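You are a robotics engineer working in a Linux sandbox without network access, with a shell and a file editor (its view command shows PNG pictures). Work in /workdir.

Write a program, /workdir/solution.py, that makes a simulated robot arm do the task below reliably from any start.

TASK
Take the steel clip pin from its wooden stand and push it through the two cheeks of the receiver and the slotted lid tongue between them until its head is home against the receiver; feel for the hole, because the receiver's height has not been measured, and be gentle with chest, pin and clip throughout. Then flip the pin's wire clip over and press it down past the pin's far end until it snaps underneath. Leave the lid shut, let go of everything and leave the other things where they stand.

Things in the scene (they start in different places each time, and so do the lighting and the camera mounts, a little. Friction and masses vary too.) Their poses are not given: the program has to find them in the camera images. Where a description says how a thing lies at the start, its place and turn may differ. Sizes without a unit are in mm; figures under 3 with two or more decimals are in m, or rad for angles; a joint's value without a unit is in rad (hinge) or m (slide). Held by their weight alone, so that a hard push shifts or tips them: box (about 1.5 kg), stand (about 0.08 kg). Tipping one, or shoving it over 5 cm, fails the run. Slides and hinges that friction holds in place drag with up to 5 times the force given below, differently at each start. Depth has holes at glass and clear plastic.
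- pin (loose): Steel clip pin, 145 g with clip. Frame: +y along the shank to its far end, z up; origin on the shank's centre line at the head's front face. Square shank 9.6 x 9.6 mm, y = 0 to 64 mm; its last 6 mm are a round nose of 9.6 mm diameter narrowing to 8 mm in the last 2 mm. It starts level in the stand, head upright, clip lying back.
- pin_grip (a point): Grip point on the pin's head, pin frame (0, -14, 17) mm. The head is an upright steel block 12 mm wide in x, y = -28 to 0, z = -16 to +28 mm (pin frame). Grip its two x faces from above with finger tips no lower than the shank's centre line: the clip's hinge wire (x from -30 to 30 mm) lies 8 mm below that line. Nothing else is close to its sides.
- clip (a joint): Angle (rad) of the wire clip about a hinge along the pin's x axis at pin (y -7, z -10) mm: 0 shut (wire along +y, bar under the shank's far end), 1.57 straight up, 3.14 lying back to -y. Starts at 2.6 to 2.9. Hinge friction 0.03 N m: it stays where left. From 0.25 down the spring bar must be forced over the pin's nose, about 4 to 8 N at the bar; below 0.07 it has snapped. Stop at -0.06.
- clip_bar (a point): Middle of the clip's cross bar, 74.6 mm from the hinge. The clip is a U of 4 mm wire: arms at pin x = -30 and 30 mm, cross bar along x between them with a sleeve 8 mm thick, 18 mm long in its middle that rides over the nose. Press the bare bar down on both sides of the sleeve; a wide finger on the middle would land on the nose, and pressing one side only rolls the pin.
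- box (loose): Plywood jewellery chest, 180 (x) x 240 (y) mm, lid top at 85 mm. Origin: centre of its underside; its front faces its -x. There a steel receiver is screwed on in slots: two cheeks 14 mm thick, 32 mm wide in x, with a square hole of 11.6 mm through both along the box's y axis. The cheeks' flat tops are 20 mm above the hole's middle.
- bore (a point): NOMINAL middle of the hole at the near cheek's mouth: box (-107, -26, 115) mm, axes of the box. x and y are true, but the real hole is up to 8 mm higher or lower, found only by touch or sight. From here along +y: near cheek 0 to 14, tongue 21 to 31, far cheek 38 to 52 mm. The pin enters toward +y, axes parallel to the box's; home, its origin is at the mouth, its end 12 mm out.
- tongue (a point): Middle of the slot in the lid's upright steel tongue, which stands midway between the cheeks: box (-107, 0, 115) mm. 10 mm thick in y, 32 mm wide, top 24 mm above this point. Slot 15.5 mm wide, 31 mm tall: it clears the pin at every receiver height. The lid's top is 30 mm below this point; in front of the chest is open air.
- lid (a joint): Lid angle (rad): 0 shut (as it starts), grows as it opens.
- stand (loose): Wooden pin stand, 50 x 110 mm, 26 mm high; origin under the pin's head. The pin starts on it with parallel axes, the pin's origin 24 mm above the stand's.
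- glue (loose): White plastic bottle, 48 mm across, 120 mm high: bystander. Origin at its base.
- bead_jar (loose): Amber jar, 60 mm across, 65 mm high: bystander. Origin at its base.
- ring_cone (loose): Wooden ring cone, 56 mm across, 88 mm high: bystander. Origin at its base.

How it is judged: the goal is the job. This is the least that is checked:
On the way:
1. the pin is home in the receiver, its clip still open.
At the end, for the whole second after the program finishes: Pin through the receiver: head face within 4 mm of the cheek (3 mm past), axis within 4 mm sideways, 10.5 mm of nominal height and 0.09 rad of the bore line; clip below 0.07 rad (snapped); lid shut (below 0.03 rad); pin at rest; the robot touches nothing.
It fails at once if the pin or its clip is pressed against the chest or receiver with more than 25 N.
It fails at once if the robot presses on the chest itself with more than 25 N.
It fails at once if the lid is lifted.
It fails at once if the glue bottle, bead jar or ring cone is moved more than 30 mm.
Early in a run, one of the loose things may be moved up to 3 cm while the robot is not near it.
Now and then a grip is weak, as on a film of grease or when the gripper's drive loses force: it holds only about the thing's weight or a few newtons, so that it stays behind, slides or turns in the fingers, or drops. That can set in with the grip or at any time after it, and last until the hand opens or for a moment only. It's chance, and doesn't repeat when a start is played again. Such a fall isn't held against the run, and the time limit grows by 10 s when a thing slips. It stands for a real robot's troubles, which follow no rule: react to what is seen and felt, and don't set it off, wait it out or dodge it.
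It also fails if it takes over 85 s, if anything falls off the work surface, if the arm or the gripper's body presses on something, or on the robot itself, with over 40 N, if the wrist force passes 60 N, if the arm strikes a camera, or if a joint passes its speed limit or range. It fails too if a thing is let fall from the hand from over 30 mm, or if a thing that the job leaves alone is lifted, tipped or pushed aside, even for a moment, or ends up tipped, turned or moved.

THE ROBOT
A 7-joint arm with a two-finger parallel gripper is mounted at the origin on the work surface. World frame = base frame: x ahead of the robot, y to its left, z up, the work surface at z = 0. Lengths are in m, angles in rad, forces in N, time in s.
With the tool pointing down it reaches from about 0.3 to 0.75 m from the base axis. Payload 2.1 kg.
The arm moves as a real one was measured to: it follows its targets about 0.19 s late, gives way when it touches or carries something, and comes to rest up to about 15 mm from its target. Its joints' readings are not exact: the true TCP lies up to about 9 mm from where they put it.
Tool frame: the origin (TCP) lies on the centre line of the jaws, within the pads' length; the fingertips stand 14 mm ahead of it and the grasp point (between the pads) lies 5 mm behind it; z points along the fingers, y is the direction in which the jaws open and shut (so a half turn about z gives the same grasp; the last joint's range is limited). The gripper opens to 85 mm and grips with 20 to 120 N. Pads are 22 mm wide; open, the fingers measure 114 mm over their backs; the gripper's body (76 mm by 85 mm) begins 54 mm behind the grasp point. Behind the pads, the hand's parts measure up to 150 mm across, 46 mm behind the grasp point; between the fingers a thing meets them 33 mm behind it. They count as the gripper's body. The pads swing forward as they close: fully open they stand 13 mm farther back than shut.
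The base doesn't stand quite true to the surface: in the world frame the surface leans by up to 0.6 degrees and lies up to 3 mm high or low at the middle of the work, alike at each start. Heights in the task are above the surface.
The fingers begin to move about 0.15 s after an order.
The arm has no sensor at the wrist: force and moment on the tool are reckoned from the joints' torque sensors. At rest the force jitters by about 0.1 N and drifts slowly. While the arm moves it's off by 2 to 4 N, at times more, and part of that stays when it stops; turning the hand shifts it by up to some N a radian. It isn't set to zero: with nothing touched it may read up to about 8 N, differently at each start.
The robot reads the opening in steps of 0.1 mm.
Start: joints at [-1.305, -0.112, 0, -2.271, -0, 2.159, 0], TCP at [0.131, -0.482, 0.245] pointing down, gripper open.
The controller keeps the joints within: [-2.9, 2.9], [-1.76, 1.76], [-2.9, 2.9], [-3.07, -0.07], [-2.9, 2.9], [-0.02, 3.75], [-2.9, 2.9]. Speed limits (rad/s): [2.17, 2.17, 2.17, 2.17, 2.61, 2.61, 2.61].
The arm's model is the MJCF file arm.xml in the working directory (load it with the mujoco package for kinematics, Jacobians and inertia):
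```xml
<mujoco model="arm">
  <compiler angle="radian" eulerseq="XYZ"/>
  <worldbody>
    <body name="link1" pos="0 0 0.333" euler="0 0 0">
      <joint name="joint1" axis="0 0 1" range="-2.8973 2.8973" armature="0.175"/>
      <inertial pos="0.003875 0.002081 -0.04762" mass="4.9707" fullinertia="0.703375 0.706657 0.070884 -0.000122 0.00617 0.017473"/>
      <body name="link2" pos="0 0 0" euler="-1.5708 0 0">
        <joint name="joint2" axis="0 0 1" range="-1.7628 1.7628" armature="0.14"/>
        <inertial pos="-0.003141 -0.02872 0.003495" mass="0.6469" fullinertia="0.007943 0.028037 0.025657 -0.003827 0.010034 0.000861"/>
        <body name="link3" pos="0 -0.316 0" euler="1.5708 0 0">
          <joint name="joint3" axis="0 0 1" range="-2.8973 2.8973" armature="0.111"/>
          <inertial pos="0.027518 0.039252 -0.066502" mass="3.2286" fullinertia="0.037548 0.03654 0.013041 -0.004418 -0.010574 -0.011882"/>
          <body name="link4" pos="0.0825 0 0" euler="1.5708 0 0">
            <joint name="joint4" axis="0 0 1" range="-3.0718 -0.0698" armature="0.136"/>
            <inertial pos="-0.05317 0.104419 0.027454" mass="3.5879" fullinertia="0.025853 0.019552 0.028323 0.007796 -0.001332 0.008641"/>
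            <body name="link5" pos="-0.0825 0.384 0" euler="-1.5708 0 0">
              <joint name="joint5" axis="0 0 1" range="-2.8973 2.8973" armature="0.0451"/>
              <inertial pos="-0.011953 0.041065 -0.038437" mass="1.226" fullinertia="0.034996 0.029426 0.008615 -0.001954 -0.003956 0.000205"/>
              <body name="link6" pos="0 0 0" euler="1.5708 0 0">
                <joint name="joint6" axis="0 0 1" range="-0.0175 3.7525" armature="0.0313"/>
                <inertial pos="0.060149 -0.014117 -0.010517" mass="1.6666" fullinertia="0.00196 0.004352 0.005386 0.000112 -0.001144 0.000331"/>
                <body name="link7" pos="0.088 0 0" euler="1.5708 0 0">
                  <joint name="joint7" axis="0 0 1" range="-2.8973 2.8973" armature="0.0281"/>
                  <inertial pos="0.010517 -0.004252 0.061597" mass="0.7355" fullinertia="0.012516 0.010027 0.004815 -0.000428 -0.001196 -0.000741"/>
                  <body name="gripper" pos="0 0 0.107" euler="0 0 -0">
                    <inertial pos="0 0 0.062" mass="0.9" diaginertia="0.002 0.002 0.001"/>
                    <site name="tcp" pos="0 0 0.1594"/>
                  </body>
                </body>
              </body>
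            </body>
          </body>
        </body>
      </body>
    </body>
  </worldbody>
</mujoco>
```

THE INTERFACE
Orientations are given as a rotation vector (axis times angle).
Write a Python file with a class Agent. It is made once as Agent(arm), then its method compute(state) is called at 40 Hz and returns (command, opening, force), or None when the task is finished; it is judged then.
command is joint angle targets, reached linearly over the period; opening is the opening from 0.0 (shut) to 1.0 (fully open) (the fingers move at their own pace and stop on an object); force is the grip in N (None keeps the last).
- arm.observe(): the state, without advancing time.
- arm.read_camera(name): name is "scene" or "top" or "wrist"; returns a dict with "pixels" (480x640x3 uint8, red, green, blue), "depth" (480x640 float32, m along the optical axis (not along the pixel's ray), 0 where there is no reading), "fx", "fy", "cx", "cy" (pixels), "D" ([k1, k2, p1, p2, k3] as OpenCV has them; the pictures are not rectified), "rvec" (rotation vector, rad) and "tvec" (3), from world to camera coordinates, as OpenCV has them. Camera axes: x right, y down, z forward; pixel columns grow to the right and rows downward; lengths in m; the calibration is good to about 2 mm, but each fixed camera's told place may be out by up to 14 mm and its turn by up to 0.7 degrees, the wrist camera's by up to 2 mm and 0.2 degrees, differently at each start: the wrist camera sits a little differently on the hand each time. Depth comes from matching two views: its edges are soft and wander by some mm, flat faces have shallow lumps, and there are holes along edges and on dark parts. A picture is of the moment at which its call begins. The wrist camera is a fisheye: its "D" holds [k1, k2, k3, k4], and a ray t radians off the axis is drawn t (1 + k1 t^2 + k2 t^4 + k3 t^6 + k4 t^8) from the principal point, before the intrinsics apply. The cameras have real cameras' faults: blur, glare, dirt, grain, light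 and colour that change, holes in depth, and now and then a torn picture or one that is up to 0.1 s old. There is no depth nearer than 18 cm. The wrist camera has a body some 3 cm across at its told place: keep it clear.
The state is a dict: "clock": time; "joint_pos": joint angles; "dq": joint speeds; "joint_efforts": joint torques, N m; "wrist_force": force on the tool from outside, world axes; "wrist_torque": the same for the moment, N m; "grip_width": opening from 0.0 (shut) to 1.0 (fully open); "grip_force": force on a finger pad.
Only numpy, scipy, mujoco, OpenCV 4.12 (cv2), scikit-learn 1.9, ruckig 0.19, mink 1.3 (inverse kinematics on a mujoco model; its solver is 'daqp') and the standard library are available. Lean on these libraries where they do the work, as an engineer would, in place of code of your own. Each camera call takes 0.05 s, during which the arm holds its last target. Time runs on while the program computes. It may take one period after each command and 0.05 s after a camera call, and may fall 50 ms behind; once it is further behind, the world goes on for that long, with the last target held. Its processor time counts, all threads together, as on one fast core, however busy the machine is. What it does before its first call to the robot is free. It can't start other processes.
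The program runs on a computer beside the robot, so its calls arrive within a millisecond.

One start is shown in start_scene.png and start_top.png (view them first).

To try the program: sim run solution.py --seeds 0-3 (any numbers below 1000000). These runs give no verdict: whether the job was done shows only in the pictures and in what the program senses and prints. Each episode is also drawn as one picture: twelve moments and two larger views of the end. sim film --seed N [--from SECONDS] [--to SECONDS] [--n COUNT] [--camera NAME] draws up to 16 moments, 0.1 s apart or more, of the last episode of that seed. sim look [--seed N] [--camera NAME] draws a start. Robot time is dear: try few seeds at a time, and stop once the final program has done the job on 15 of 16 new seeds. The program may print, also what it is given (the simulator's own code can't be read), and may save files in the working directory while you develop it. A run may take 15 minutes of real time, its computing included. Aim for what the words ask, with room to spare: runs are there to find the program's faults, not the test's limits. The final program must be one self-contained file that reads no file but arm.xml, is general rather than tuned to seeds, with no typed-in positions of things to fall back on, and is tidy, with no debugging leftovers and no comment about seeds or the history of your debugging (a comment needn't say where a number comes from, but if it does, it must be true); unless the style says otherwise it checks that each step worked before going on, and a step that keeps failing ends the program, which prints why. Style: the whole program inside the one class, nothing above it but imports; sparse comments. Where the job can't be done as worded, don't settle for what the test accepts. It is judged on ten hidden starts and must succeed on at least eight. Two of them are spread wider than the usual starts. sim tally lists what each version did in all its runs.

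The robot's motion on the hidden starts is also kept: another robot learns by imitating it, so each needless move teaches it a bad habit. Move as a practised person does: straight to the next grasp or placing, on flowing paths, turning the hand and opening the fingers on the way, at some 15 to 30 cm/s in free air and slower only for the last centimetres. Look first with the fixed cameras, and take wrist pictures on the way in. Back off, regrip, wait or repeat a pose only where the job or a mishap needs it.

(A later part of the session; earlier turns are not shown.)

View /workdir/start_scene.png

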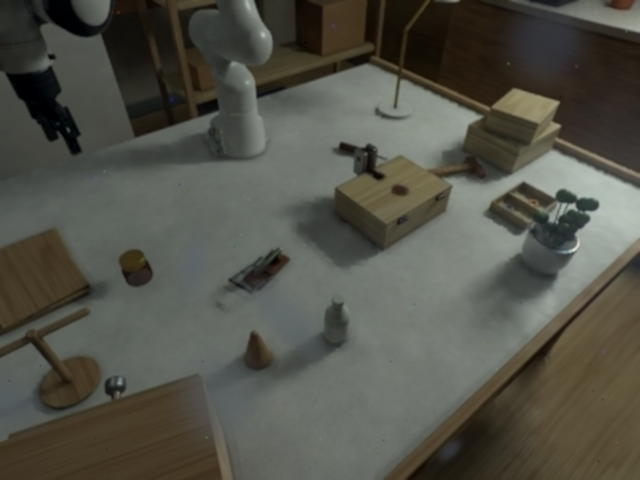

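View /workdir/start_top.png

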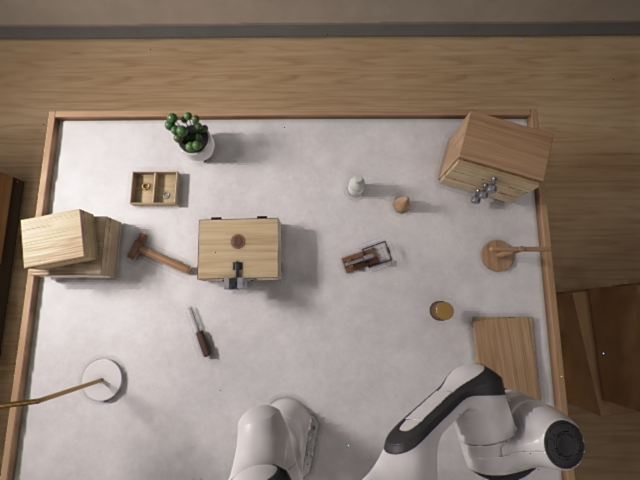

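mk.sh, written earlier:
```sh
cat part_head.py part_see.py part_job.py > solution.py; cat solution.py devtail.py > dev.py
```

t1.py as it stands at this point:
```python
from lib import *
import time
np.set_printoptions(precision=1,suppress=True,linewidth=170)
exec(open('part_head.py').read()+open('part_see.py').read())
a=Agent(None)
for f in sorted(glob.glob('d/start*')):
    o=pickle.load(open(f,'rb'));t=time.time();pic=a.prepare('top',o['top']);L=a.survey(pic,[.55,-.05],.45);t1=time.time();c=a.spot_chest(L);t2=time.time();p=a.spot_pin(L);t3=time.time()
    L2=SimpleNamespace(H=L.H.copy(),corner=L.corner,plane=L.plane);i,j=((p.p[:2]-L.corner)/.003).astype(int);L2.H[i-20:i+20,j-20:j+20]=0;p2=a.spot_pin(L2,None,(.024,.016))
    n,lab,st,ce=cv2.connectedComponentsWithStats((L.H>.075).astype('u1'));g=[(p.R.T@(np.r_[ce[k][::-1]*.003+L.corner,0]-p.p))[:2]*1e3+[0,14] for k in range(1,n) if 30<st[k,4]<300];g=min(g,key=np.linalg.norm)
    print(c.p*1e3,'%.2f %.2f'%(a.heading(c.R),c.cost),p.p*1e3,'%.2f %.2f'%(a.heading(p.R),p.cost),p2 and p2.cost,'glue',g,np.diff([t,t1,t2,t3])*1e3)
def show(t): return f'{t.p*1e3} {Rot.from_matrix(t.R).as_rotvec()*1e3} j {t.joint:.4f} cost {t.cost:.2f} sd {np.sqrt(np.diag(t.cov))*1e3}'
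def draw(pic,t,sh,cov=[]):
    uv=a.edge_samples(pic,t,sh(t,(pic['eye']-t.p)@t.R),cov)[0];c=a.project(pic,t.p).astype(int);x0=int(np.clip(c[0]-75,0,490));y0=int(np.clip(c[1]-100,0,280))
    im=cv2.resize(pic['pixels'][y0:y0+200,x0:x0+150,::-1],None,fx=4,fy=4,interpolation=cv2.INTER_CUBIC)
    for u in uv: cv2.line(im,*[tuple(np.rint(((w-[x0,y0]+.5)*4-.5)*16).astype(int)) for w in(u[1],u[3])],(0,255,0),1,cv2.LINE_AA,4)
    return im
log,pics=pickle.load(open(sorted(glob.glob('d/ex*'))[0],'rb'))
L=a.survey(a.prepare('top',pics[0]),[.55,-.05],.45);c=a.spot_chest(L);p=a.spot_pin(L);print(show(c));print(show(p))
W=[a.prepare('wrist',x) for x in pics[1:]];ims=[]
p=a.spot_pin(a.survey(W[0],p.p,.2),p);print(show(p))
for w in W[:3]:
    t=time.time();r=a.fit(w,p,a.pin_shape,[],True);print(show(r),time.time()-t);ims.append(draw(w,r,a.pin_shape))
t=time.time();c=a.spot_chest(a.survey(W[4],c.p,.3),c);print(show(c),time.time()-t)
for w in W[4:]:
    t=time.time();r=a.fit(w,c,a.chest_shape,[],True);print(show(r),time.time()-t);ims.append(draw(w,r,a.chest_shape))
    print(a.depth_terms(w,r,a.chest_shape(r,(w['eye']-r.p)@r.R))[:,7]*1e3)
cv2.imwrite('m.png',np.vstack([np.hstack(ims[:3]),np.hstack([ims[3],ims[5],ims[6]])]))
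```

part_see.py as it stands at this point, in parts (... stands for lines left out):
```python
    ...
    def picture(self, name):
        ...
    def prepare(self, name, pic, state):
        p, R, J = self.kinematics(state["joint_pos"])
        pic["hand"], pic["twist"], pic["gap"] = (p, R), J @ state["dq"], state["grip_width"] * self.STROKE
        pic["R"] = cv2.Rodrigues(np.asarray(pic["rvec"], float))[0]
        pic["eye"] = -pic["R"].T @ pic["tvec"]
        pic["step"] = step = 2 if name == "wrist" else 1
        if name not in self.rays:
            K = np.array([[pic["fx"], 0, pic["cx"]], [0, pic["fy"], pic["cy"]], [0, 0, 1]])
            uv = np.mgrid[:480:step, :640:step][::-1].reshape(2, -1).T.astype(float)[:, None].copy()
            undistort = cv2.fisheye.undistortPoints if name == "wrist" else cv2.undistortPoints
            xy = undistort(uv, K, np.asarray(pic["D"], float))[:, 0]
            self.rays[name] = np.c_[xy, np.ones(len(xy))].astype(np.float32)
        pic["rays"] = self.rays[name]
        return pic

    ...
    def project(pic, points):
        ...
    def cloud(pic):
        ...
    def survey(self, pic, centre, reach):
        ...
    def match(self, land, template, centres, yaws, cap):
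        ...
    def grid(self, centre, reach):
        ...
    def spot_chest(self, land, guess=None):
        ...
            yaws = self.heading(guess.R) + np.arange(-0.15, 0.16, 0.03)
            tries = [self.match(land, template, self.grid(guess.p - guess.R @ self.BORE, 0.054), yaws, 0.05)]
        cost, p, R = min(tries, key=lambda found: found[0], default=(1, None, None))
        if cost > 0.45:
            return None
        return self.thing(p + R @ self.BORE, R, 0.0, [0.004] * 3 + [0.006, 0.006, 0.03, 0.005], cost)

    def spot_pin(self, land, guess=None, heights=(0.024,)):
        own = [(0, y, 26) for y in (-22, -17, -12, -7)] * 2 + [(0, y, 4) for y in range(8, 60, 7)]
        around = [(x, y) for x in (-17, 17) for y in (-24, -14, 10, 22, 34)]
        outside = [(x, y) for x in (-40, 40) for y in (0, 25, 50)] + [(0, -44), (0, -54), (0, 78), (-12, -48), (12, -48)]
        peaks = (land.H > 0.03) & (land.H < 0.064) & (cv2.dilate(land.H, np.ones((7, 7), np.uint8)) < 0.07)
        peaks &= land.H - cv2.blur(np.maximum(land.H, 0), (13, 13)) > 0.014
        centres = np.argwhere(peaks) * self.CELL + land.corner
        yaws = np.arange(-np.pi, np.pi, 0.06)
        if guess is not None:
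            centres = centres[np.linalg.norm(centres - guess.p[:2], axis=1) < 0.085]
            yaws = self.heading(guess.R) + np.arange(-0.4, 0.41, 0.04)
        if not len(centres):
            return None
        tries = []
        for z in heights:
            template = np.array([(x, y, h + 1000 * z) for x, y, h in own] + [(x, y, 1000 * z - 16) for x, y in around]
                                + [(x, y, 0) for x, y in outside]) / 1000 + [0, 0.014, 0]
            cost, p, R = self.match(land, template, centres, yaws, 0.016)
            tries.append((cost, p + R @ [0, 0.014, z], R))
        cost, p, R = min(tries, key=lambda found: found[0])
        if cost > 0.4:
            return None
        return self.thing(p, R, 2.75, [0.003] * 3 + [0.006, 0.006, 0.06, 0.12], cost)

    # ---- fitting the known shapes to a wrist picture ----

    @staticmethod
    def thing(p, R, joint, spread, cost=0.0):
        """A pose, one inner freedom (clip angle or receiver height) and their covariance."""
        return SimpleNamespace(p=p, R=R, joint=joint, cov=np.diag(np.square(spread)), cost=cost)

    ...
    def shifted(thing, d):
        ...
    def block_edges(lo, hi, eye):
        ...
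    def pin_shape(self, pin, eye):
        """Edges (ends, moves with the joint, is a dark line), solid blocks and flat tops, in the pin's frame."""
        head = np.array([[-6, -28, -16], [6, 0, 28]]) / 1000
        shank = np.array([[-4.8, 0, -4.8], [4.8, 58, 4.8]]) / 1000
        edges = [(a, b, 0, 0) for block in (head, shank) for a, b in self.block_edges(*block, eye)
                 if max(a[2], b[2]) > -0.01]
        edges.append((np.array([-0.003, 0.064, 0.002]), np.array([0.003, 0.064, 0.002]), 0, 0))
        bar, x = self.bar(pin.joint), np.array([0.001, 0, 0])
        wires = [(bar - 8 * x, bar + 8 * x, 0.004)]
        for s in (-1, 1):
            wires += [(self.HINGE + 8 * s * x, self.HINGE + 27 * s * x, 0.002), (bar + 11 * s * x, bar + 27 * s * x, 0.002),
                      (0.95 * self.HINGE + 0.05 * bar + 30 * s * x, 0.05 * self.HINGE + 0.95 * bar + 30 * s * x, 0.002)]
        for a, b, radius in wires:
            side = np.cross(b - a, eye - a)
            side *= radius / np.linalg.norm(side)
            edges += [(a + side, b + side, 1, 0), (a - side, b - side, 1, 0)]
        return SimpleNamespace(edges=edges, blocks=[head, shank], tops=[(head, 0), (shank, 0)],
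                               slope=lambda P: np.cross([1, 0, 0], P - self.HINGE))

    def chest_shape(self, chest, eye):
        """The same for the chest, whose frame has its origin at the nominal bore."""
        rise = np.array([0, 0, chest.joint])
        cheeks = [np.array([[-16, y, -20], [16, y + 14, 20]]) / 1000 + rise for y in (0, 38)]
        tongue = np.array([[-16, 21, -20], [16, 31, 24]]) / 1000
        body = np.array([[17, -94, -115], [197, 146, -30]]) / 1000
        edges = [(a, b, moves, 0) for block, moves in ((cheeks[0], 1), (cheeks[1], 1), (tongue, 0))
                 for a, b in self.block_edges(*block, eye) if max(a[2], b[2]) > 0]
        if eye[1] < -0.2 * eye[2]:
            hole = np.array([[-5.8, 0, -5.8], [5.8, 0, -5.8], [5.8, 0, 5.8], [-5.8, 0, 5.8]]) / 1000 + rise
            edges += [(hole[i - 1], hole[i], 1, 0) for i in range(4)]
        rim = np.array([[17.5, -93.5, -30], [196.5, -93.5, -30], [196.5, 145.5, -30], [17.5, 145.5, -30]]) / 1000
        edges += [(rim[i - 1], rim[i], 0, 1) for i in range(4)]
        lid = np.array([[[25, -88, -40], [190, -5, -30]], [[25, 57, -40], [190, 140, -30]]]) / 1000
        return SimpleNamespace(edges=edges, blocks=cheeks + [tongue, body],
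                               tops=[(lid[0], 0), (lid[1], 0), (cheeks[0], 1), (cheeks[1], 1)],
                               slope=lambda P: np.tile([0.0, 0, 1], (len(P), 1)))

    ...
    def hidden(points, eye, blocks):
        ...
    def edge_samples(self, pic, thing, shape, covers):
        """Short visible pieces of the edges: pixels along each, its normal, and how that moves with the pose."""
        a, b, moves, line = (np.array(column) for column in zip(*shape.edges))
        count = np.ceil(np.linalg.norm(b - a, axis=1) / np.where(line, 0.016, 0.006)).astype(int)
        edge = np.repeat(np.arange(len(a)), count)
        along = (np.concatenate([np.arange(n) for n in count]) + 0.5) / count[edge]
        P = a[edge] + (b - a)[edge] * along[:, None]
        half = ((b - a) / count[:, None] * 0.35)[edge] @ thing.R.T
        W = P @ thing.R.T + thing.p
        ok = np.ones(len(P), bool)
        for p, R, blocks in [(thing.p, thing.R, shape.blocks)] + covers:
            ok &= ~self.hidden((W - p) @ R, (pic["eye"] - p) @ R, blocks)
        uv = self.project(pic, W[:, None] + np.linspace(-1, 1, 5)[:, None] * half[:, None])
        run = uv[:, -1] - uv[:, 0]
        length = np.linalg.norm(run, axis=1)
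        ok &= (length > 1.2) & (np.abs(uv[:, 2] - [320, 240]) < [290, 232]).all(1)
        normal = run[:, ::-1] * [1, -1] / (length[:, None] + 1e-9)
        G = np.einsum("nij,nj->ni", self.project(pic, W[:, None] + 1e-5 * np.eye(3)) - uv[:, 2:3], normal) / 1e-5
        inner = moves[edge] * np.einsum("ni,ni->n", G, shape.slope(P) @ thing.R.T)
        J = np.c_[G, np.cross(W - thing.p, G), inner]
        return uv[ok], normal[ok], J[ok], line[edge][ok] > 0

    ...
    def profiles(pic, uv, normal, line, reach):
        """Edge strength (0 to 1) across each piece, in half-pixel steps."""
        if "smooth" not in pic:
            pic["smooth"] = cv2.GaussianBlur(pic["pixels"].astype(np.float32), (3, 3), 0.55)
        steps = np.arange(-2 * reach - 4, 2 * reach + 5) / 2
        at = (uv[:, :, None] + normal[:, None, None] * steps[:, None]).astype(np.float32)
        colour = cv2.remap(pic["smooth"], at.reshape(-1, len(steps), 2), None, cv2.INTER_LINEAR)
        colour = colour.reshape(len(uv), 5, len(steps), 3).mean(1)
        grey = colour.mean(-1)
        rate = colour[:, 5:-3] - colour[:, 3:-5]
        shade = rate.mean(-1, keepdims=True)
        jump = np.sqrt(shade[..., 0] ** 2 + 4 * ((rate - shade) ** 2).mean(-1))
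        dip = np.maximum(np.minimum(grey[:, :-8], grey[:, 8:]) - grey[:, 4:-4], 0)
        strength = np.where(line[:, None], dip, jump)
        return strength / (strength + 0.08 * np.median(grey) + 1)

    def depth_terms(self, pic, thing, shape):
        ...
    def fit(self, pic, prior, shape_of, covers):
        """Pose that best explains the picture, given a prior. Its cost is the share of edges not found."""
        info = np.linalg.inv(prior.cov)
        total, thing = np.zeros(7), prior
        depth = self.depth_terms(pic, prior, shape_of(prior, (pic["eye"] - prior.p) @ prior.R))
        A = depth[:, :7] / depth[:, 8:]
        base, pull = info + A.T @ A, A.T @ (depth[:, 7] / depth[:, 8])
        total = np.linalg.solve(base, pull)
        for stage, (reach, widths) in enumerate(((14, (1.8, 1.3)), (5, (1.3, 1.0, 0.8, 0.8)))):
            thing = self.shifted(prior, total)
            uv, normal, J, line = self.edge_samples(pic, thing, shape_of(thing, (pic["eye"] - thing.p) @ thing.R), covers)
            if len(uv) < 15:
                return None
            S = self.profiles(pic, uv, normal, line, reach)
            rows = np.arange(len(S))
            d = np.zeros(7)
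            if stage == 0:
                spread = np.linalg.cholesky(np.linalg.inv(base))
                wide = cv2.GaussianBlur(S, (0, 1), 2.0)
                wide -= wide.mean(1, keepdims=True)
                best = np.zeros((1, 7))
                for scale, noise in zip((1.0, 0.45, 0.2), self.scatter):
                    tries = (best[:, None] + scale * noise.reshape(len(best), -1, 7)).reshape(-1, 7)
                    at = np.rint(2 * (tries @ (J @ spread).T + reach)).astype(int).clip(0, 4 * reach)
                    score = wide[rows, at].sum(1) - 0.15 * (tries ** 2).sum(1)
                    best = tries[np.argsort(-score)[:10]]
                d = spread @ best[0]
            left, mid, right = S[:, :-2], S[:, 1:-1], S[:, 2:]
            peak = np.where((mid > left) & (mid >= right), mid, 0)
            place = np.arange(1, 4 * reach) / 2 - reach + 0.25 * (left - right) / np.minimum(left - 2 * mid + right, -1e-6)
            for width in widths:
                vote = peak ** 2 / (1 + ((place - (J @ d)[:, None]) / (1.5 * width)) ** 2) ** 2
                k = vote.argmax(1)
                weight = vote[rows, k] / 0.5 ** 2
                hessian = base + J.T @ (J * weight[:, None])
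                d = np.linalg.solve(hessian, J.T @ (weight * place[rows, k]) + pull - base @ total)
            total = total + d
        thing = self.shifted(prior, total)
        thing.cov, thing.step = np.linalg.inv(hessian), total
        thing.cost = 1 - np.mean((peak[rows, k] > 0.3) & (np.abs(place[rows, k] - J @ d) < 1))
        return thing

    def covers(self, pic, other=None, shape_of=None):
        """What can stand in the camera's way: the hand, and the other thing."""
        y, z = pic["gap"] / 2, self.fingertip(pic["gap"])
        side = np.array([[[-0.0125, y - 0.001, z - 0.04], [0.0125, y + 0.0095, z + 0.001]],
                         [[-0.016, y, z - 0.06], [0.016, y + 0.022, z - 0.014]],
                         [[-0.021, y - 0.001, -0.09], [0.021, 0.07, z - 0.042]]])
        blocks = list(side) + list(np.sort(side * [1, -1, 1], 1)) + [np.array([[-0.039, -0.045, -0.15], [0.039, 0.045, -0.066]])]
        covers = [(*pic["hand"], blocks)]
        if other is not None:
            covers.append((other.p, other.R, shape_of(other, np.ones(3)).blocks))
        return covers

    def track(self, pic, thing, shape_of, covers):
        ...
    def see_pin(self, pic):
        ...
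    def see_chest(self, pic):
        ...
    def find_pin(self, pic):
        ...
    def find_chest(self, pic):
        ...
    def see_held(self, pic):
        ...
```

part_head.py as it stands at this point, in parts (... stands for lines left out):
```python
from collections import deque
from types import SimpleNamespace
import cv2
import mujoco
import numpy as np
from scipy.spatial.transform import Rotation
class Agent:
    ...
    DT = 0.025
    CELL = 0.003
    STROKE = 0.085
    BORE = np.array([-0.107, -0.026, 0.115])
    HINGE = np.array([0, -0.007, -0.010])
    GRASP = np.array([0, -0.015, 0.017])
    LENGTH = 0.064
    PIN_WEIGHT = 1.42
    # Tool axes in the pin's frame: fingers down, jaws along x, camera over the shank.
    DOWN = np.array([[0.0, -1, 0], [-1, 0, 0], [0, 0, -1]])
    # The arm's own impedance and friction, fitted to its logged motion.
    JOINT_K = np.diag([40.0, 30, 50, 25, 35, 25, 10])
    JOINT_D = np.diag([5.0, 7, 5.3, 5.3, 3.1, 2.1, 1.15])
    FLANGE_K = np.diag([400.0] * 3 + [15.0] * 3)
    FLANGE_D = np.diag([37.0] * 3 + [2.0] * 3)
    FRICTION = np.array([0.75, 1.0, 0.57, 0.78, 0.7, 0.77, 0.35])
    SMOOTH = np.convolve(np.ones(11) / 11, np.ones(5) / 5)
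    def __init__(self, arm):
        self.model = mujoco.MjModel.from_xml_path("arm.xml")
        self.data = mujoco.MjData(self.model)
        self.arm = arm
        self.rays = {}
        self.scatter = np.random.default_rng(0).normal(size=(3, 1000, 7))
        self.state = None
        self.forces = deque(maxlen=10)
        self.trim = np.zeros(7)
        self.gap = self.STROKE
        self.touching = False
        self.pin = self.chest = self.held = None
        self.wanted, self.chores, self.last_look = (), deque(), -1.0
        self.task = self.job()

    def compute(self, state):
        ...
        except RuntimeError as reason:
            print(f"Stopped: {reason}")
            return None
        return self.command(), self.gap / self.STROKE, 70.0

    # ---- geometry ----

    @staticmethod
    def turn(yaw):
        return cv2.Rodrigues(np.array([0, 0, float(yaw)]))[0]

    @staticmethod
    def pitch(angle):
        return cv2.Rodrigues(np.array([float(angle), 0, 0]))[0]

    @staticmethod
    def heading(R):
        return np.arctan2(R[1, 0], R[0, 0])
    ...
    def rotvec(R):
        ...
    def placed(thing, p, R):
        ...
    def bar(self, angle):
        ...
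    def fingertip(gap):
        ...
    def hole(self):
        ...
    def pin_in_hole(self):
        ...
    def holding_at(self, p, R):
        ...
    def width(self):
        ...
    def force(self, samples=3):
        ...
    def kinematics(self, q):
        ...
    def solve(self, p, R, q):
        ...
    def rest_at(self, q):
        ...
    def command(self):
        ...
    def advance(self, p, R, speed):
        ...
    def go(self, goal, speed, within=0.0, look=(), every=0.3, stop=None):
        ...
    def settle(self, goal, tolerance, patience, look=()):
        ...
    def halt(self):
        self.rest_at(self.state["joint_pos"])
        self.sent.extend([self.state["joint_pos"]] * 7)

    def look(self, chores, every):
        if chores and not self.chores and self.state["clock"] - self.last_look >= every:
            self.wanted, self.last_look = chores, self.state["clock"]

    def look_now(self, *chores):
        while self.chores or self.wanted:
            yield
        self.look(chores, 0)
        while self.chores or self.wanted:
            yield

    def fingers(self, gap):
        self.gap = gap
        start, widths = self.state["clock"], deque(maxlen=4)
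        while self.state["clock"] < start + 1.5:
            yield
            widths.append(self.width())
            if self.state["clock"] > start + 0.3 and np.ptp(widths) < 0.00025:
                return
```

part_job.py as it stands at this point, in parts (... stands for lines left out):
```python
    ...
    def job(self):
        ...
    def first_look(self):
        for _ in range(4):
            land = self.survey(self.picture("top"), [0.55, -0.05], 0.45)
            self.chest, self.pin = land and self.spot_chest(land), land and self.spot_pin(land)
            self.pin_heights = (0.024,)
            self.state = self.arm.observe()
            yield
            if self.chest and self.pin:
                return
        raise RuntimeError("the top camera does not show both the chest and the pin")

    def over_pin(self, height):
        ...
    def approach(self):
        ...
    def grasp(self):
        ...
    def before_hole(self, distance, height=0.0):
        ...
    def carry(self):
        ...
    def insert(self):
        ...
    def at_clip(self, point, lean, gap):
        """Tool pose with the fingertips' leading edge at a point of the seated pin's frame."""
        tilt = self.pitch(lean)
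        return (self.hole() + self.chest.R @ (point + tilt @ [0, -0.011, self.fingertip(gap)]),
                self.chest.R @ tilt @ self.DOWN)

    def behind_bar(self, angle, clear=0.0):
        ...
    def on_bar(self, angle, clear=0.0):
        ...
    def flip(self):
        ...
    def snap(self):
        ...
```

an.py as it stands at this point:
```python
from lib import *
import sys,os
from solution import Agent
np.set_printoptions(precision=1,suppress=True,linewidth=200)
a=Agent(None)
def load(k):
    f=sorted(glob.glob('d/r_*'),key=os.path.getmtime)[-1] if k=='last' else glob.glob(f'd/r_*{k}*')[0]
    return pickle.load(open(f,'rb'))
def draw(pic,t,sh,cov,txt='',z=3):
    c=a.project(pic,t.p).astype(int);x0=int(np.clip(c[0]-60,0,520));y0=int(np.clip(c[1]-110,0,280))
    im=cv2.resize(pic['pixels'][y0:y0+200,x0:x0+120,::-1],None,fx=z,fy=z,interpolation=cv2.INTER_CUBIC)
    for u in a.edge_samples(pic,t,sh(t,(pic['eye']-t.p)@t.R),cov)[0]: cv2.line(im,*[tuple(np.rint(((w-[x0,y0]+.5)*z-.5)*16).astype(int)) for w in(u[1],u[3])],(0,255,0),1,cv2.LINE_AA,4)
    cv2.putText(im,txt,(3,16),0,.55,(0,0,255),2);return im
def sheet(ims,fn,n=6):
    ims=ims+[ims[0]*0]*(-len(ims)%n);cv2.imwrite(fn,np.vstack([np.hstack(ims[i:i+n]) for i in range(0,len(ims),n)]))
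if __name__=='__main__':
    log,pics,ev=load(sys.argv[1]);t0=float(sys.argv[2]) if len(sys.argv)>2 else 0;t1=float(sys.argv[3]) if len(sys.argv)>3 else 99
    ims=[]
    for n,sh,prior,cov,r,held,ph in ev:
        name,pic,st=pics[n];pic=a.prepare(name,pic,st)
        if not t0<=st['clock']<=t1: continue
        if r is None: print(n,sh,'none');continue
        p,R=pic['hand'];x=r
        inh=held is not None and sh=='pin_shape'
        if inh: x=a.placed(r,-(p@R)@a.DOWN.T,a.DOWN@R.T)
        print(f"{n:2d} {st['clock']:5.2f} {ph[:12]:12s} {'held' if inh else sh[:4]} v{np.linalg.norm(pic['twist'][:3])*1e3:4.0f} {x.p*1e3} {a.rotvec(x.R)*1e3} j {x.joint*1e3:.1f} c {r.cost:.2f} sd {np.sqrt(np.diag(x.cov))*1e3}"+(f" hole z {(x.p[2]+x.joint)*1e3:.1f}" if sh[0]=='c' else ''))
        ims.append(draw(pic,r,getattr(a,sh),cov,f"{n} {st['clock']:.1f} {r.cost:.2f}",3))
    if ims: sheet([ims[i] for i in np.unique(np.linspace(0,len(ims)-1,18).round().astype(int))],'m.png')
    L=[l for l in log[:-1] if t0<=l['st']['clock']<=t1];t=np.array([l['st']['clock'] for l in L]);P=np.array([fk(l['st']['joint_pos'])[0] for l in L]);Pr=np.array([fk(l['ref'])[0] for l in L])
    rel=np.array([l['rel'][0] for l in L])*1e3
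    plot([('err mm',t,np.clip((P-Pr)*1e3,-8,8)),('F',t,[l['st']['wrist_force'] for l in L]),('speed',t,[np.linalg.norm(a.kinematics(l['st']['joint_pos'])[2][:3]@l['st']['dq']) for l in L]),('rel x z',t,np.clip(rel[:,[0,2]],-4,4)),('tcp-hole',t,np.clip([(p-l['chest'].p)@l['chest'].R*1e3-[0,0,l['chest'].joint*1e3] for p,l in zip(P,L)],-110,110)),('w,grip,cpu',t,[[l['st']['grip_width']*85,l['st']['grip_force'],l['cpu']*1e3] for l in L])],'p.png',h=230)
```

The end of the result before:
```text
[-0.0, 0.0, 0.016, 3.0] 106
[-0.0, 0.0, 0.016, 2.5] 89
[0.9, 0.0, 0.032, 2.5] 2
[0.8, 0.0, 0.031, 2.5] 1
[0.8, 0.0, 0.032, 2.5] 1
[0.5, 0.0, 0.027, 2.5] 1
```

```bash
cd /workdir; python - <<'E'
s=open('part_see.py').read()
def rep(a,b):
    global s
    assert a in s,a
    s=s.replace(a,b)
rep('''        p, R, J = self.kinematics(state["joint_pos"])
        pic["hand"], pic["twist"], pic["gap"] = (p, R), J @ state["dq"], state["grip_width"] * self.STROKE
''','''        pic["gap"] = state["grip_width"] * self.STROKE
''')
rep('''        pic["step"] = step''','''        if name == "wrist":
            # A late picture comes with its own camera pose, so the hand's pose is taken from that.
            if self.mount is None:
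                p, R = self.kinematics(state["joint_pos"])[:2]
                self.mount = pic["R"] @ (p - pic["eye"]), pic["R"] @ R
            pic["hand"] = pic["eye"] + self.mount[0] @ pic["R"], pic["R"].T @ self.mount[1]
        pic["step"] = step''')
i=s.index('    def covers(');s=s[:i]+'''    def covers(self, pic, other, shape_of):
        """What can stand in the camera's way: the hand, and the other thing."""
        y, z = pic["gap"] / 2, self.fingertip(pic["gap"])
        side = np.array([[[-0.0115, y, z - 0.039], [0.0115, y + 0.008, z + 0.0005]],
                         [[-0.0115, y, z - 0.045], [0.0115, y + 0.015, z - 0.015]],
                         [[-0.015, y, z - 0.06], [0.015, y + 0.016, z - 0.039]],
                         [[-0.02, y, -0.09], [0.02, y + 0.018, z - 0.055]],
                         [[-0.014, y + 0.01, -0.09], [0.014, 0.07, z - 0.04]]])
        body = np.array([[-0.038, -0.045, -0.15], [0.038, 0.045, -0.091]])
        return [(*pic["hand"], [*side, *np.sort(side * [1, -1, 1], 1), body]),
                (other.p, other.R, shape_of(other, np.ones(3)).blocks)]

    def track(self, pic, thing, shape_of, covers):
        """Update of a resting thing, which seems to drift as the arm moves because the joints have play."""
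        travel = np.linalg.norm(pic["hand"][0] - getattr(thing, "seen_from", pic["hand"][0]))
        drift = min(travel, 0.2) * np.array([0.025, 0.025, 0.012, 0.03, 0.03, 0.06, 0])
        seen = self.fit(pic, self.loosened(thing, drift + [3e-4, 3e-4, 1e-4, 5e-4, 5e-4, 2e-3, 0]), shape_of, covers)
        if seen is None or seen.cost > 0.45:
            return None
        seen.seen_from, seen.seen_at = pic["hand"][0], self.state["clock"]
        return seen

    def fresh(self, thing, since):
        return getattr(thing, "seen_at", -1) >= since

    def see_pin(self, pic):
        self.pin = self.track(pic, self.pin, self.pin_shape, self.covers(pic, self.chest, self.chest_shape)) or self.pin

    def see_chest(self, pic):
        pin = self.placed(self.held, *pic["hand"]) if self.held else self.pin
        self.chest = self.track(pic, self.chest, self.chest_shape, self.covers(pic, pin, self.pin_shape)) or self.chest

    def find_pin(self, pic):
        land = self.survey(pic, self.pin.p, 0.2)
        self.pin = land and self.spot_pin(land, self.pin) or self.pin

    def find_chest(self, pic):
        land = self.survey(pic, self.chest.p + [0.06, -0.05, 0], 0.25)
        self.chest = land and self.spot_chest(land, self.chest) or self.chest

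    def see_held(self, pic):
        """Watch the pin between the fingers, where it can only slide and turn about the jaws' axis."""
        if not self.held:
            return
        p, R = pic["hand"]
        swing = np.r_[np.cross([0, 1, 0], self.held.p), 0, 1, 0, 0]
        prior = self.loosened(self.held, [0.002, 2e-4, 0.002, 1e-3, 0, 2e-3, 0.01])
        prior.cov += np.outer(swing, swing) * 0.08 ** 2
        seen = self.fit(pic, self.placed(prior, p, R), self.pin_shape, self.covers(pic, self.chest, self.chest_shape))
        if seen is None:
            return
        self.misses = self.misses + 1 if seen.cost > 0.45 else 0
        if self.misses:
            return
        marks = np.array([[0, -7, -10], [0, 0, 28], [0, 0, 5]]) / 1000
        was, now = (self.project(pic, marks @ pin.R.T + pin.p) for pin in (self.placed(self.held, p, R), seen))
        self.dbg = np.linalg.norm(now - was, axis=1).max()
        if np.linalg.norm(now - was, axis=1).max() > 2:
            self.held = self.placed(seen, -p @ R, R.T)

    def see_clip(self, pic):
        """Find the seated pin afresh, whatever its clip's angle and however far it is in."""
        covers = self.covers(pic, self.chest, self.chest_shape)
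        best = None
        for angle in sorted((0.0, 0.3, 0.7, 1.1, 1.5, 1.9, 2.3, 2.75), key=lambda a: abs(a - self.pin.joint)):
            prior = self.loosened(self.pin, [0.001, 0.003, 0.001, 0.02, 0.02, 0.02, 0.15])
            prior.joint = angle
            seen = self.fit(pic, prior, self.pin_shape, covers)
            if seen and seen.cost < (best.cost if best else 0.4):
                best = seen
                if best.cost < 0.2:
                    break
        if best:
            self.pin, best.seen_at = best, self.state["clock"]

'''
rep('''    @staticmethod
    def block_edges''','''    def loosened(self, thing, spread):
        loose = self.shifted(thing, np.zeros(7))
        loose.cov = thing.cov + np.diag(np.square(spread))
        return loose

    @staticmethod
    def block_edges''')
rep("thing.cov, thing.step = np.linalg.inv(hessian), total","thing.cov = np.linalg.inv(hessian)")
# wire polarity
rep("(ends, moves with the joint, is a dark line)","(ends, moves with the joint, kind)")
rep("edges += [(a + side, b + side, 1, 0), (a - side, b - side, 1, 0)]","edges += [(a + side, b + side, 1, self.WIRE), (b - side, a - side, 1, self.WIRE)]")
rep("edges = [(a, b, 0, 0) for block","edges = [(a, b, 0, self.STEP) for block")
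rep("0.002]), 0, 0))","0.002]), 0, self.STEP))")
rep("(a, b, moves, 0) for","(a, b, moves, self.STEP) for")
rep("hole[i], 1, 0)","hole[i], 1, self.STEP)")
rep("rim[i], 0, 1)","rim[i], 0, self.LINE)")
rep("a, b, moves, line = ","a, b, moves, kind = ")
rep("np.where(line, 0.016, 0.006)","np.where(kind == self.LINE, 0.016, 0.006)")
rep("line[edge][ok] > 0","kind[edge][ok]")
rep('''    @staticmethod
    def profiles(pic, uv, normal, line, reach):''','''    def profiles(self, pic, uv, normal, kind, reach):''')
rep("strength = np.where(line[:, None], dip, jump)","""rim = np.maximum(-shade[..., 0], 0)
        strength = np.choose(kind[:, None], (jump, dip, rim))""")
rep("uv, normal, J, line = ","uv, normal, J, kind = ")
rep("self.profiles(pic, uv, normal, line, reach)","self.profiles(pic, uv, normal, kind, reach)")
# pin search on any floor
i=s.index('    def spot_pin(');j=s.index('    # ---- fitting')
s=s[:i]+'''    def spot_pin(self, land, guess=None, rests=((0, 24),)):
        """Find the upright pin. Each rest is a floor's height and that of the pin's axis above it, in mm."""
        own = [(0, y, 26) for y in (-22, -17, -12, -7)] * 2 + [(0, y, 4) for y in range(8, 60, 7)]
        beside = [(x, y) for x in (-17, 17) for y in (-24, -14, 10, 22, 34)]
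        outside = [(x, y) for x in (-40, 40) for y in (0, 25, 50)] + [(0, -44), (0, -54), (0, 78), (-12, -48), (12, -48)]
        proud = land.H - cv2.blur(np.maximum(land.H, 0), (13, 13)) > 0.012
        highest = cv2.dilate(land.H, np.ones((7, 7), np.uint8))
        tries = []
        for floor, axis in rests:
            z = floor + axis
            centres = np.argwhere(proud & (land.H > (z + 10) / 1000) & (highest < (z + 44) / 1000)) * self.CELL + land.corner
            yaws = np.arange(-np.pi, np.pi, 0.06)
            if guess is not None:
                centres = centres[np.linalg.norm(centres - guess.p[:2], axis=1) < 0.085]
                yaws = self.heading(guess.R) + np.arange(-0.4, 0.41, 0.04)
            if len(centres):
                template = np.array([(x, y, z + h) for x, y, h in own] + [(x, y, z - 16) for x, y in beside]
                                    + [(x, y, floor) for x, y in outside]) / 1000 + [0, 0.014, 0]
                cost, p, R = self.match(land, template, centres, yaws, 0.016)
                tries.append((cost, p + R @ [0, 0.014, z / 1000], R))
        cost, p, R = min(tries, key=lambda found: found[0], default=(1, None, None))
        if cost > 0.35:
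            return None
        return self.thing(p, R, 2.75, [0.003] * 3 + [0.005, 0.005, 0.06, 0.12], cost)

'''+s[j:]
open('part_see.py','w').write(s)
s=open('part_head.py').read()
rep("self.pin = self.chest = self.held = None","self.mount = self.land = self.pin = self.chest = self.held = self.taken = None\n        self.misses = 0")
rep("    PIN_WEIGHT = 1.42\n","    PIN_WEIGHT = 1.42\n    # Kinds of edge: between two faces, a thin dark line, the dark rim of a wire.\n    STEP, LINE, WIRE = 0, 1, 2\n")
open('part_head.py','w').write(s)
E
cat > part_job.py <<'E'
    # ---- the job ----

    def job(self):
        yield from self.first_look()
        yield from self.approach(self.find_pin)
        for _ in range(5):
            if (yield from self.seat()):
                break
        else:
            raise RuntimeError("the pin would not go home")
        for _ in range(4):
            if self.pin.joint > 0.9:
                yield from self.flip()
            if self.pin.joint > 0.04:
                yield from self.snap()
            yield from self.inspect()
            if not self.is_home():
                yield from self.clear_above()
                yield from self.seat()
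            if self.is_home() and self.pin.joint <= 0.04:
                return
            yield from self.clear_above()
        raise RuntimeError("the clip would not snap with the pin home")

    def first_look(self):
        self.picture("wrist")
        for _ in range(4):
            self.land = land = self.survey(self.picture("top"), [0.55, -0.05], 0.45)
            self.chest, self.pin = land and self.spot_chest(land), land and self.spot_pin(land)
            self.state = self.arm.observe()
            yield
            if self.chest and self.pin:
                return
        raise RuntimeError("the top camera does not show both the chest and the pin")

    def seat(self):
        """Grasp the pin and push it home. After a mishap, ends open-handed over the pin, ready to try again."""
        inside = self.depth_in() > 0.015
        if not (yield from self.grasp()):
            yield from self.search()
            return False
        if not ((inside or (yield from self.carry())) and (yield from self.insert())):
            yield from self.recover()
            return False
        yield from self.release()
        return (yield from self.check_seated())

    def depth_in(self):
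        """How far the pin's nose is past the mouth, if it is in line with the hole."""
        at, axes = self.pin_in_hole()
        nose = at + axes[:, 1] * self.LENGTH
        return nose[1] if np.hypot(nose[0], nose[2]) < 0.012 else -np.inf

    def is_home(self):
        return self.depth_in() > self.LENGTH - 0.002

    # ---- taking the pin ----

    def over_pin(self, height):
        return self.pin.p + self.pin.R @ (self.GRASP + [0, 0, height]), self.pin.R @ self.DOWN

    def approach(self, *finders):
        self.gap = 0.026
        start = self.state["clock"]
        yield from self.go(lambda: self.over_pin(0.135), 0.28)
        self.look((*finders, self.see_pin), 0)
        yield from self.go(lambda: self.over_pin(0.11), 0.15)
        while self.chores or self.wanted:
            yield
        for _ in range(3):
            if self.fresh(self.pin, start):
                break
            yield from self.settle(lambda: self.over_pin(0.11), 0.003, 0.5)
            yield from self.look_now(*finders, self.see_pin)
        if not self.fresh(self.pin, start):
            yield from self.search()
        yield from self.go(lambda: self.over_pin(0.04), 0.16, look=(self.see_pin,), every=0.2)

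    def grasp(self):
        rest = self.force(8)
        arrived = yield from self.go(lambda: self.over_pin(0), 0.06, look=(self.see_pin,), every=0.25,
                                     stop=lambda: self.force()[2] - rest[2] > 7)
        if not arrived:
            self.halt()
            return False
        yield from self.settle(lambda: self.over_pin(0), 0.001, 1.0)
        self.touching = True
        yield from self.fingers(0)
        if abs(self.width() - 0.012) > 0.003:
            yield from self.fingers(0.026)
            return False
        self.pin = self.loosened(self.pin, [0.001, 0.0005, 0, 0, 0.004, 0.015, 0])
        yield from self.look_now(self.see_pin)
        self.held = self.placed(self.pin, -self.p @ self.R, self.R.T)
        self.taken = SimpleNamespace(held=self.held, hand=self.aim)
        self.misses = 0
        return True

    def dropped(self):
        return self.width() < 0.007

    def slipped(self):
        """Gone, or moved too far in the fingers to go on with."""
        before, now = self.taken.held, self.held
        slide = np.linalg.norm(now.p + now.R @ self.GRASP - before.p - before.R @ self.GRASP)
        return self.dropped() or self.misses > 1 or slide > 0.004 or np.linalg.norm(self.rotvec(now.R @ before.R.T)) > 0.1

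    def before_hole(self, distance, height=0.0):
        return self.holding_at(self.hole() + self.chest.R @ [0, -self.LENGTH - distance, height], self.chest.R)

    def carry(self):
        p, R = self.aim
        self.touching = False
        watch, both = (self.see_held,), (self.see_chest, self.see_held)
        top = max(0.155, p[2] + 0.04)
        for goal, speed, every in ((lambda: (p + [0, 0, 0.02], R), 0.08, 0.2), (lambda: (np.r_[p[:2], top], R), 0.18, 0.2),
                                   (lambda: self.before_hole(0.085, 0.055), 0.22, 0.3)):
            if not (yield from self.go(goal, speed, look=watch, every=every, stop=self.slipped)):
                return False
        yield from self.go(lambda: self.before_hole(0.065, 0.045), 0.12)
        start = self.state["clock"]
        for _ in range(4):
            yield from self.look_now(self.find_chest, *both, goal=lambda: self.before_hole(0.05, 0.03))
            if self.fresh(self.chest, start):
                break
            yield from self.go(lambda: self.before_hole(0.06, 0.07), 0.1)
        else:
            yield from self.recover()
            raise RuntimeError("the wrist camera does not show the receiver")
        for goal, speed in ((lambda: self.before_hole(0.025, 0.002), 0.12), (lambda: self.before_hole(0.008), 0.035)):
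            if not (yield from self.go(goal, speed, look=both, every=0.25, stop=self.slipped)):
                return False
        return True

    # ---- pushing it home ----

    def in_hole(self, depth, shift, slope):
        """Tool pose for the nose at a depth, the shank crossing the mouth at a shift (x, z) with a slope."""
        axes = cv2.Rodrigues(np.array([slope[1], 0, -slope[0]]))[0]
        origin = np.array([shift[0], 0, shift[1]]) + axes[:, 1] * (depth - self.LENGTH)
        return self.holding_at(self.hole() + self.chest.R @ origin, self.chest.R @ axes)

    def insert(self):
        shift, slope = np.zeros(2), np.zeros(2)
        depth = max(self.depth_in(), -0.008) if self.touching else -0.008
        rest = self.force(8)
        for _ in range(5):
            while depth < self.LENGTH + 0.008:
                if self.slipped():
                    self.halt()
                    return False
                reached = self.depth_in()
                if reached < -0.003:
                    rest = self.force(8)
                self.touching = reached > -0.003
                felt = (self.force(2) - rest) @ self.chest.R
                if self.touching and felt[1] < -(3.0 if reached < 0.005 else 4.0):
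                    break
                step = self.DT * self.ticks
                depth += step * (0.014 if depth < 0.008 or depth > self.LENGTH - 0.003 else 0.035)
                if reached > 0.003:
                    shift += step * 0.002 * (felt - np.clip(felt, -1.2, 1.2))[::2]
                self.aim = self.in_hole(depth, shift, slope)
                self.look((self.see_chest, self.see_held), 0.45)
                yield
            self.halt()
            if self.is_home():
                return True
            if not (yield from self.feel(shift, slope, rest)):
                return False
            depth = self.depth_in() + 0.002
        return False

    def feel(self, shift, slope, rest):
        """Lean the nose lightly on what blocks it and sweep until it slips in. Updates shift or slope."""
        blocked = self.depth_in()
        if not np.isfinite(blocked):
            return False
        inside = blocked > 0.008
        sweep = [(0, 2), (0, -2), (0, 4.5), (0, -4.5), (1.8, -4), (1.8, 4), (-1.8, 4), (-1.8, -4), (0, -9), (0, 9)]
        offset, press = np.zeros(2), 0.002
        for corner in np.array(sweep[:8] if inside else sweep) / (1600 if inside else 1000):
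            while np.any(offset != corner):
                step = self.DT * self.ticks
                way = np.linalg.norm(corner - offset)
                offset = corner if way < 0.008 * step else offset + (corner - offset) * 0.008 * step / way
                felt = (self.force() - rest) @ self.chest.R[:, 1]
                press = np.clip(press + step * 0.002 * (2.8 + felt), 0.001, 0.006)
                tilt, move = (offset / blocked, 0) if inside else (0, offset)
                self.aim = self.in_hole(blocked + press, shift + move, slope + tilt)
                self.look((self.see_held,), 0.5)
                yield
                if self.slipped():
                    self.halt()
                    return False
                if self.depth_in() > blocked + 0.002:
                    at, axes = self.pin_in_hole()
                    if inside:
                        slope[:] = axes[::2, 1]
                    shift[:] = (at + axes[:, 1] * (0 if inside else self.LENGTH) - (at[1] * axes[:, 1] if inside else 0))[::2]
                    self.halt()
                    return True
        self.halt()
        return False

    def release(self):
        pin = self.placed(self.held, self.p, self.R)
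        self.pin, self.held = self.loosened(pin, [0.001, 0.001, 0.001, 0.03, 0.02, 0.02, 0.03]), None
        yield from self.fingers(0.03)
        self.touching = False

    def check_seated(self):
        """Rise off the head, looking at where the pin has come to rest."""
        start = self.state["clock"]
        p, R = self.aim
        rise = max(self.bar(self.pin.joint)[2] + 0.011 if self.pin.joint > 2 else 0, 0.03)
        yield from self.go(lambda: (p + [0, 0, rise], R), 0.12, look=(self.see_chest, self.see_pin), every=0.15)
        while self.chores or self.wanted:
            yield
        if not self.fresh(self.pin, start):
            yield from self.inspect()
        return self.is_home()

    # ---- mishaps ----

    def recover(self):
        """Let go of a slipping pin where it is safe, and find it again."""
        if not self.dropped():
            if self.depth_in() > 0.02:
                yield from self.release()
                yield from self.check_seated()
                return
            yield from self.set_down()
        yield from self.release()
        yield from self.search()

    def free_place(self, R):
        """The nearest place on the bench with room for the pin and the hand."""
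        land = self.land
        cells = np.indices(land.H.shape).reshape(2, -1).T * self.CELL + land.corner
        local = (cells - self.chest.p[:2]) @ self.chest.R[:2, :2] + self.BORE[:2]
        busy = (cv2.medianBlur(land.H, 3) > 0.007) | (np.abs(local) < [0.1, 0.13]).all(1).reshape(land.H.shape)
        room = cv2.distanceTransform((~busy).astype(np.uint8), cv2.DIST_L2, 3) * self.CELL
        places = self.grid(self.p, 0.24)[::3]
        ok = np.abs(np.linalg.norm(places, axis=1) - 0.5) < 0.17
        for y, need in ((-0.065, 0.06), (0, 0.09), (0.075, 0.05)):
            i, j = np.clip((places + y * R[:2, 1] - land.corner) / self.CELL, 0, len(room) - 1).astype(int).T
            ok &= room[i, j] > need
        if not ok.any():
            raise RuntimeError("there is no room to put the slipping pin down")
        return min(places[ok], key=lambda place: np.linalg.norm(place - self.p[:2]))

    def set_down(self):
        p, R = self.taken.hand
        if np.linalg.norm((self.p - p)[:2]) > 0.012 or self.depth_in() > -0.05:
            if self.depth_in() > -0.03:
                back, axes = self.p - self.chest.R[:, 1] * (self.depth_in() + 0.03), self.R
                yield from self.go(lambda: (back, axes), 0.05, stop=self.dropped)
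            level = self.turn(self.heading(self.R @ self.DOWN))
            p, R = np.r_[self.free_place(level), 0.027], level @ self.DOWN
            height = self.aim[0][2]
            self.touching = False
            yield from self.go(lambda: (np.r_[p[:2], height], R), 0.15, stop=self.dropped)
        yield from self.go(lambda: (np.r_[p[:2], min(self.aim[0][2], p[2] + 0.04)], R), 0.15, stop=self.dropped)
        rest = self.force(8)
        self.touching = True
        landed = lambda: self.dropped() or self.force()[2] - rest[2] > 4
        if (yield from self.go(lambda: (p, R), 0.04, stop=landed)):
            yield from self.settle(lambda: (p, R), 0.002, 0.3)
        self.halt()

    def search(self):
        """Rise, find the pin wherever it lies, and come down over it."""
        self.gap, self.touching = 0.026, False
        rests = ((0, 16), (0, 24), (85, 16))
        p, R = self.aim[0], self.turn(self.heading(self.R @ self.DOWN)) @ self.DOWN
        view = np.r_[p[:2], max(p[2] + 0.03, 0.17)]
        for attempt in range(4):
            yield from self.go(lambda: (view, R), 0.2)
            yield from self.settle(lambda: (view, R), 0.003, 0.6)
            start = self.state["clock"]
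            land = self.survey(self.picture("wrist" if attempt < 3 else "top"), p, 0.25)
            seen = land and self.spot_pin(land, None, rests)
            self.state = self.arm.observe()
            if seen:
                self.pin = self.loosened(seen, [0, 0, 0, 0.04, 0.04, 0, 0.1])
                if abs(self.heading(seen.R)) > 2:
                    raise RuntimeError("the pin lies turned further than the wrist can follow")
                height = max(0.11, view[2] - 0.04 - seen.p[2])
                yield from self.go(lambda: self.over_pin(height), 0.2, look=(self.see_pin,), every=0.2)
                yield from self.look_now(self.see_pin)
                if self.fresh(self.pin, start):
                    yield from self.go(lambda: self.over_pin(0.04), 0.16, look=(self.see_pin,), every=0.2)
                    return
            view = np.r_[p[:2] + R[:2, 0] * 0.07 * (attempt + 1), 0.25]
        raise RuntimeError("the pin is not to be found lying upright")

    # ---- the clip ----

    def at_clip(self, point, lean):
        """Tool pose with the fingertips' leading edge at a point of the seated pin's frame."""
        tilt = self.pitch(lean)
        return (self.hole() + self.chest.R @ (point + tilt @ [0, -0.011, self.fingertip(self.gap)]),
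                self.chest.R @ tilt @ self.DOWN)

    def behind_bar(self, angle, clear=0.0):
        """The fingers' front sides against the bar, leaning back while it has to be lifted."""
        lean = np.interp(angle, (1.2, 2.5), (0, 0.65))
        overlap = np.interp(angle, (0.8, 1.5, 2.4, 2.9), (0.007, 0.008, 0.011, 0.016))
        return self.at_clip(self.bar(angle) + self.pitch(lean) @ [0, -0.002 - clear, -overlap], lean)

    def on_bar(self, angle, clear=0.0):
        """The fingertips on the bar, creeping forward so that their drag keeps the pin home."""
        ahead = np.interp(angle, (0.3, 0.8), (0.015, 0.006))
        return self.at_clip(self.bar(angle) + [0, ahead, 0.002 + clear], 0)

    def clear_above(self):
        """Go back over the head, above the clip's whole swing."""
        self.gap = 0.03
        y = ((self.p - self.hole()) @ self.chest.R)[1] + 0.011
        high = max(self.bar(self.pin.joint)[2], 0.03) + 0.018
        yield from self.go(lambda: self.at_clip([0, y, high], 0), 0.12)
        yield from self.go(lambda: self.at_clip([0, self.GRASP[1] + 0.011, high], 0), 0.18)

    def flip(self):
        self.gap = 0.032
        bar = self.bar(self.pin.joint)
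        lean = np.interp(self.pin.joint, (1.2, 2.5), (0, 0.65))
        top = max(bar[2] + 0.018, 0.034)
        yield from self.go(lambda: self.at_clip([0, bar[1] - 0.012, top], 0.7 * lean), 0.18,
                           look=(self.see_pin, self.see_chest))
        angle = self.pin.joint + 0.06
        yield from self.go(lambda: self.at_clip([0, bar[1] - 0.024, bar[2] + 0.006], lean), 0.12)
        yield from self.go(lambda: self.behind_bar(angle, 0.004), 0.08)
        self.touching = True
        rest = self.force(8)
        while angle > 0.74:
            angle -= self.DT * self.ticks * (0.6 if angle > self.pin.joint - 0.2 or angle < 0.85 else 1.2)
            self.advance(*self.behind_bar(max(angle, 0.78)), 0.2)
            yield
            if np.linalg.norm(self.force() - rest) > 11:
                self.halt()
                self.pin.joint = max(angle + 0.3, 1.0)
                return
        self.pin.joint = 0.8
        yield from self.go(lambda: self.behind_bar(0.78, 0.003), 0.04)
        self.touching = False
        yield from self.go(lambda: self.at_clip(self.bar(0.8) + [0, -0.005, 0.011], 0), 0.07)

    def snap(self):
        angle = self.pin.joint
        if angle > 0.9:
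            return
        self.gap = 0.039
        yield from self.go(lambda: self.on_bar(angle, 0.01), 0.07)
        rest = self.force(8)
        yield from self.go(lambda: self.on_bar(angle), 0.045)
        self.touching = True
        while angle > -0.25:
            angle -= self.DT * self.ticks * (0.8 if angle > 0.36 else 0.2)
            self.advance(*self.on_bar(angle), 0.1)
            yield
            press = (self.force(2) - rest) @ self.chest.R[:, 2]
            left = (self.p - self.on_bar(-0.01)[0]) @ self.chest.R[:, 2]
            if left < 0 or press > (7 if left < 0.003 else 13):
                break
        self.halt()
        self.pin.joint = 0.0

    def inspect(self):
        """Lift the hand clear and see how the pin and its clip stand."""
        self.touching = False
        p, R = self.aim
        p = p + R @ [0, 0, -0.05]
        yield from self.go(lambda: (p, R), 0.15)
        yield from self.settle(lambda: (p, R), 0.004, 0.6)
        start = self.state["clock"]
        for _ in range(4):
            yield from self.look_now(self.see_chest, self.see_clip)
            if self.fresh(self.pin, start):
                return
        raise RuntimeError("the pin is not to be seen in the receiver")
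E
python - <<'E'
s=open('/workdir/part_head.py').read()
i=s.index('    def look_now');j=s.index('    def fingers')
s=s[:i]+'''    def look_now(self, *chores, goal=None):
        asked = False
        while not asked or self.chores or self.wanted:
            if not (self.chores or self.wanted):
                self.look(chores, 0)
                asked = True
            if goal:
                self.advance(*goal(), 0.12)
            yield

'''+s[j:]
open('/workdir/part_head.py','w').write(s)
s=open('/workdir/an.py').read()
s=s.replace("v{np.linalg.norm(pic['twist'][:3])*1e3:4.0f} ","").replace("    ims=[]\n    for n,sh","    ims=[];a.prepare(*pics[0])\n    for n,sh")
open('/workdir/an.py','w').write(s)
E
sh mk.sh; python - <<'E'
# check wire polarity and the new covers on the recorded run
from an import *
log,pics,ev=load('last');a.prepare(*pics[7]);a.state=pics[7][2]
for n,sh,prior,cov,r,held,ph in ev[:9]:
    pic=a.prepare(*pics[n]);x=a.fit(pic,a.loosened(ev[2][4],[.002,.002,.002,.003,.003,.01,.05]),a.pin_shape,a.covers(pic,log[-1]['chest'],a.chest_shape));print(n,x.p*1e3,a.rotvec(x.R)*1e3,round(x.joint,3),round(x.cost,2))
E
```

```text
1 [ 434.  -240.5   22.5] [ -9.4   7.  -25.2] 2.782 0.18
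2 [ 435.3 -242.4   23.3] [ -5.7   7.2 -19.9] 2.812 0.15
3 [ 435.8 -242.5   23.8] [ -5.4   4.8 -19.1] 2.858 0.1
4 [ 436.8 -241.8   24. ] [ -9.2   7.5 -13.7] 2.865 0.16
5 [ 437.5 -241.1   24. ] [-14.4   5.4 -15. ] 2.851 0.18
6 [ 438.  -240.5   24.3] [-16.3   6.4 -15.2] 2.806 0.25
7 [ 438.  -239.1   22.9] [ -7.6   6.7 -17.1] 2.793 0.15
8 [ 438.7 -240.3   25.3] [ -6.6   6.5 -16.8] 2.724 0.08
9 [ 437.6 -240.8   25.9] [ -7.7   4.2 -15.2] 2.785 0.65
```

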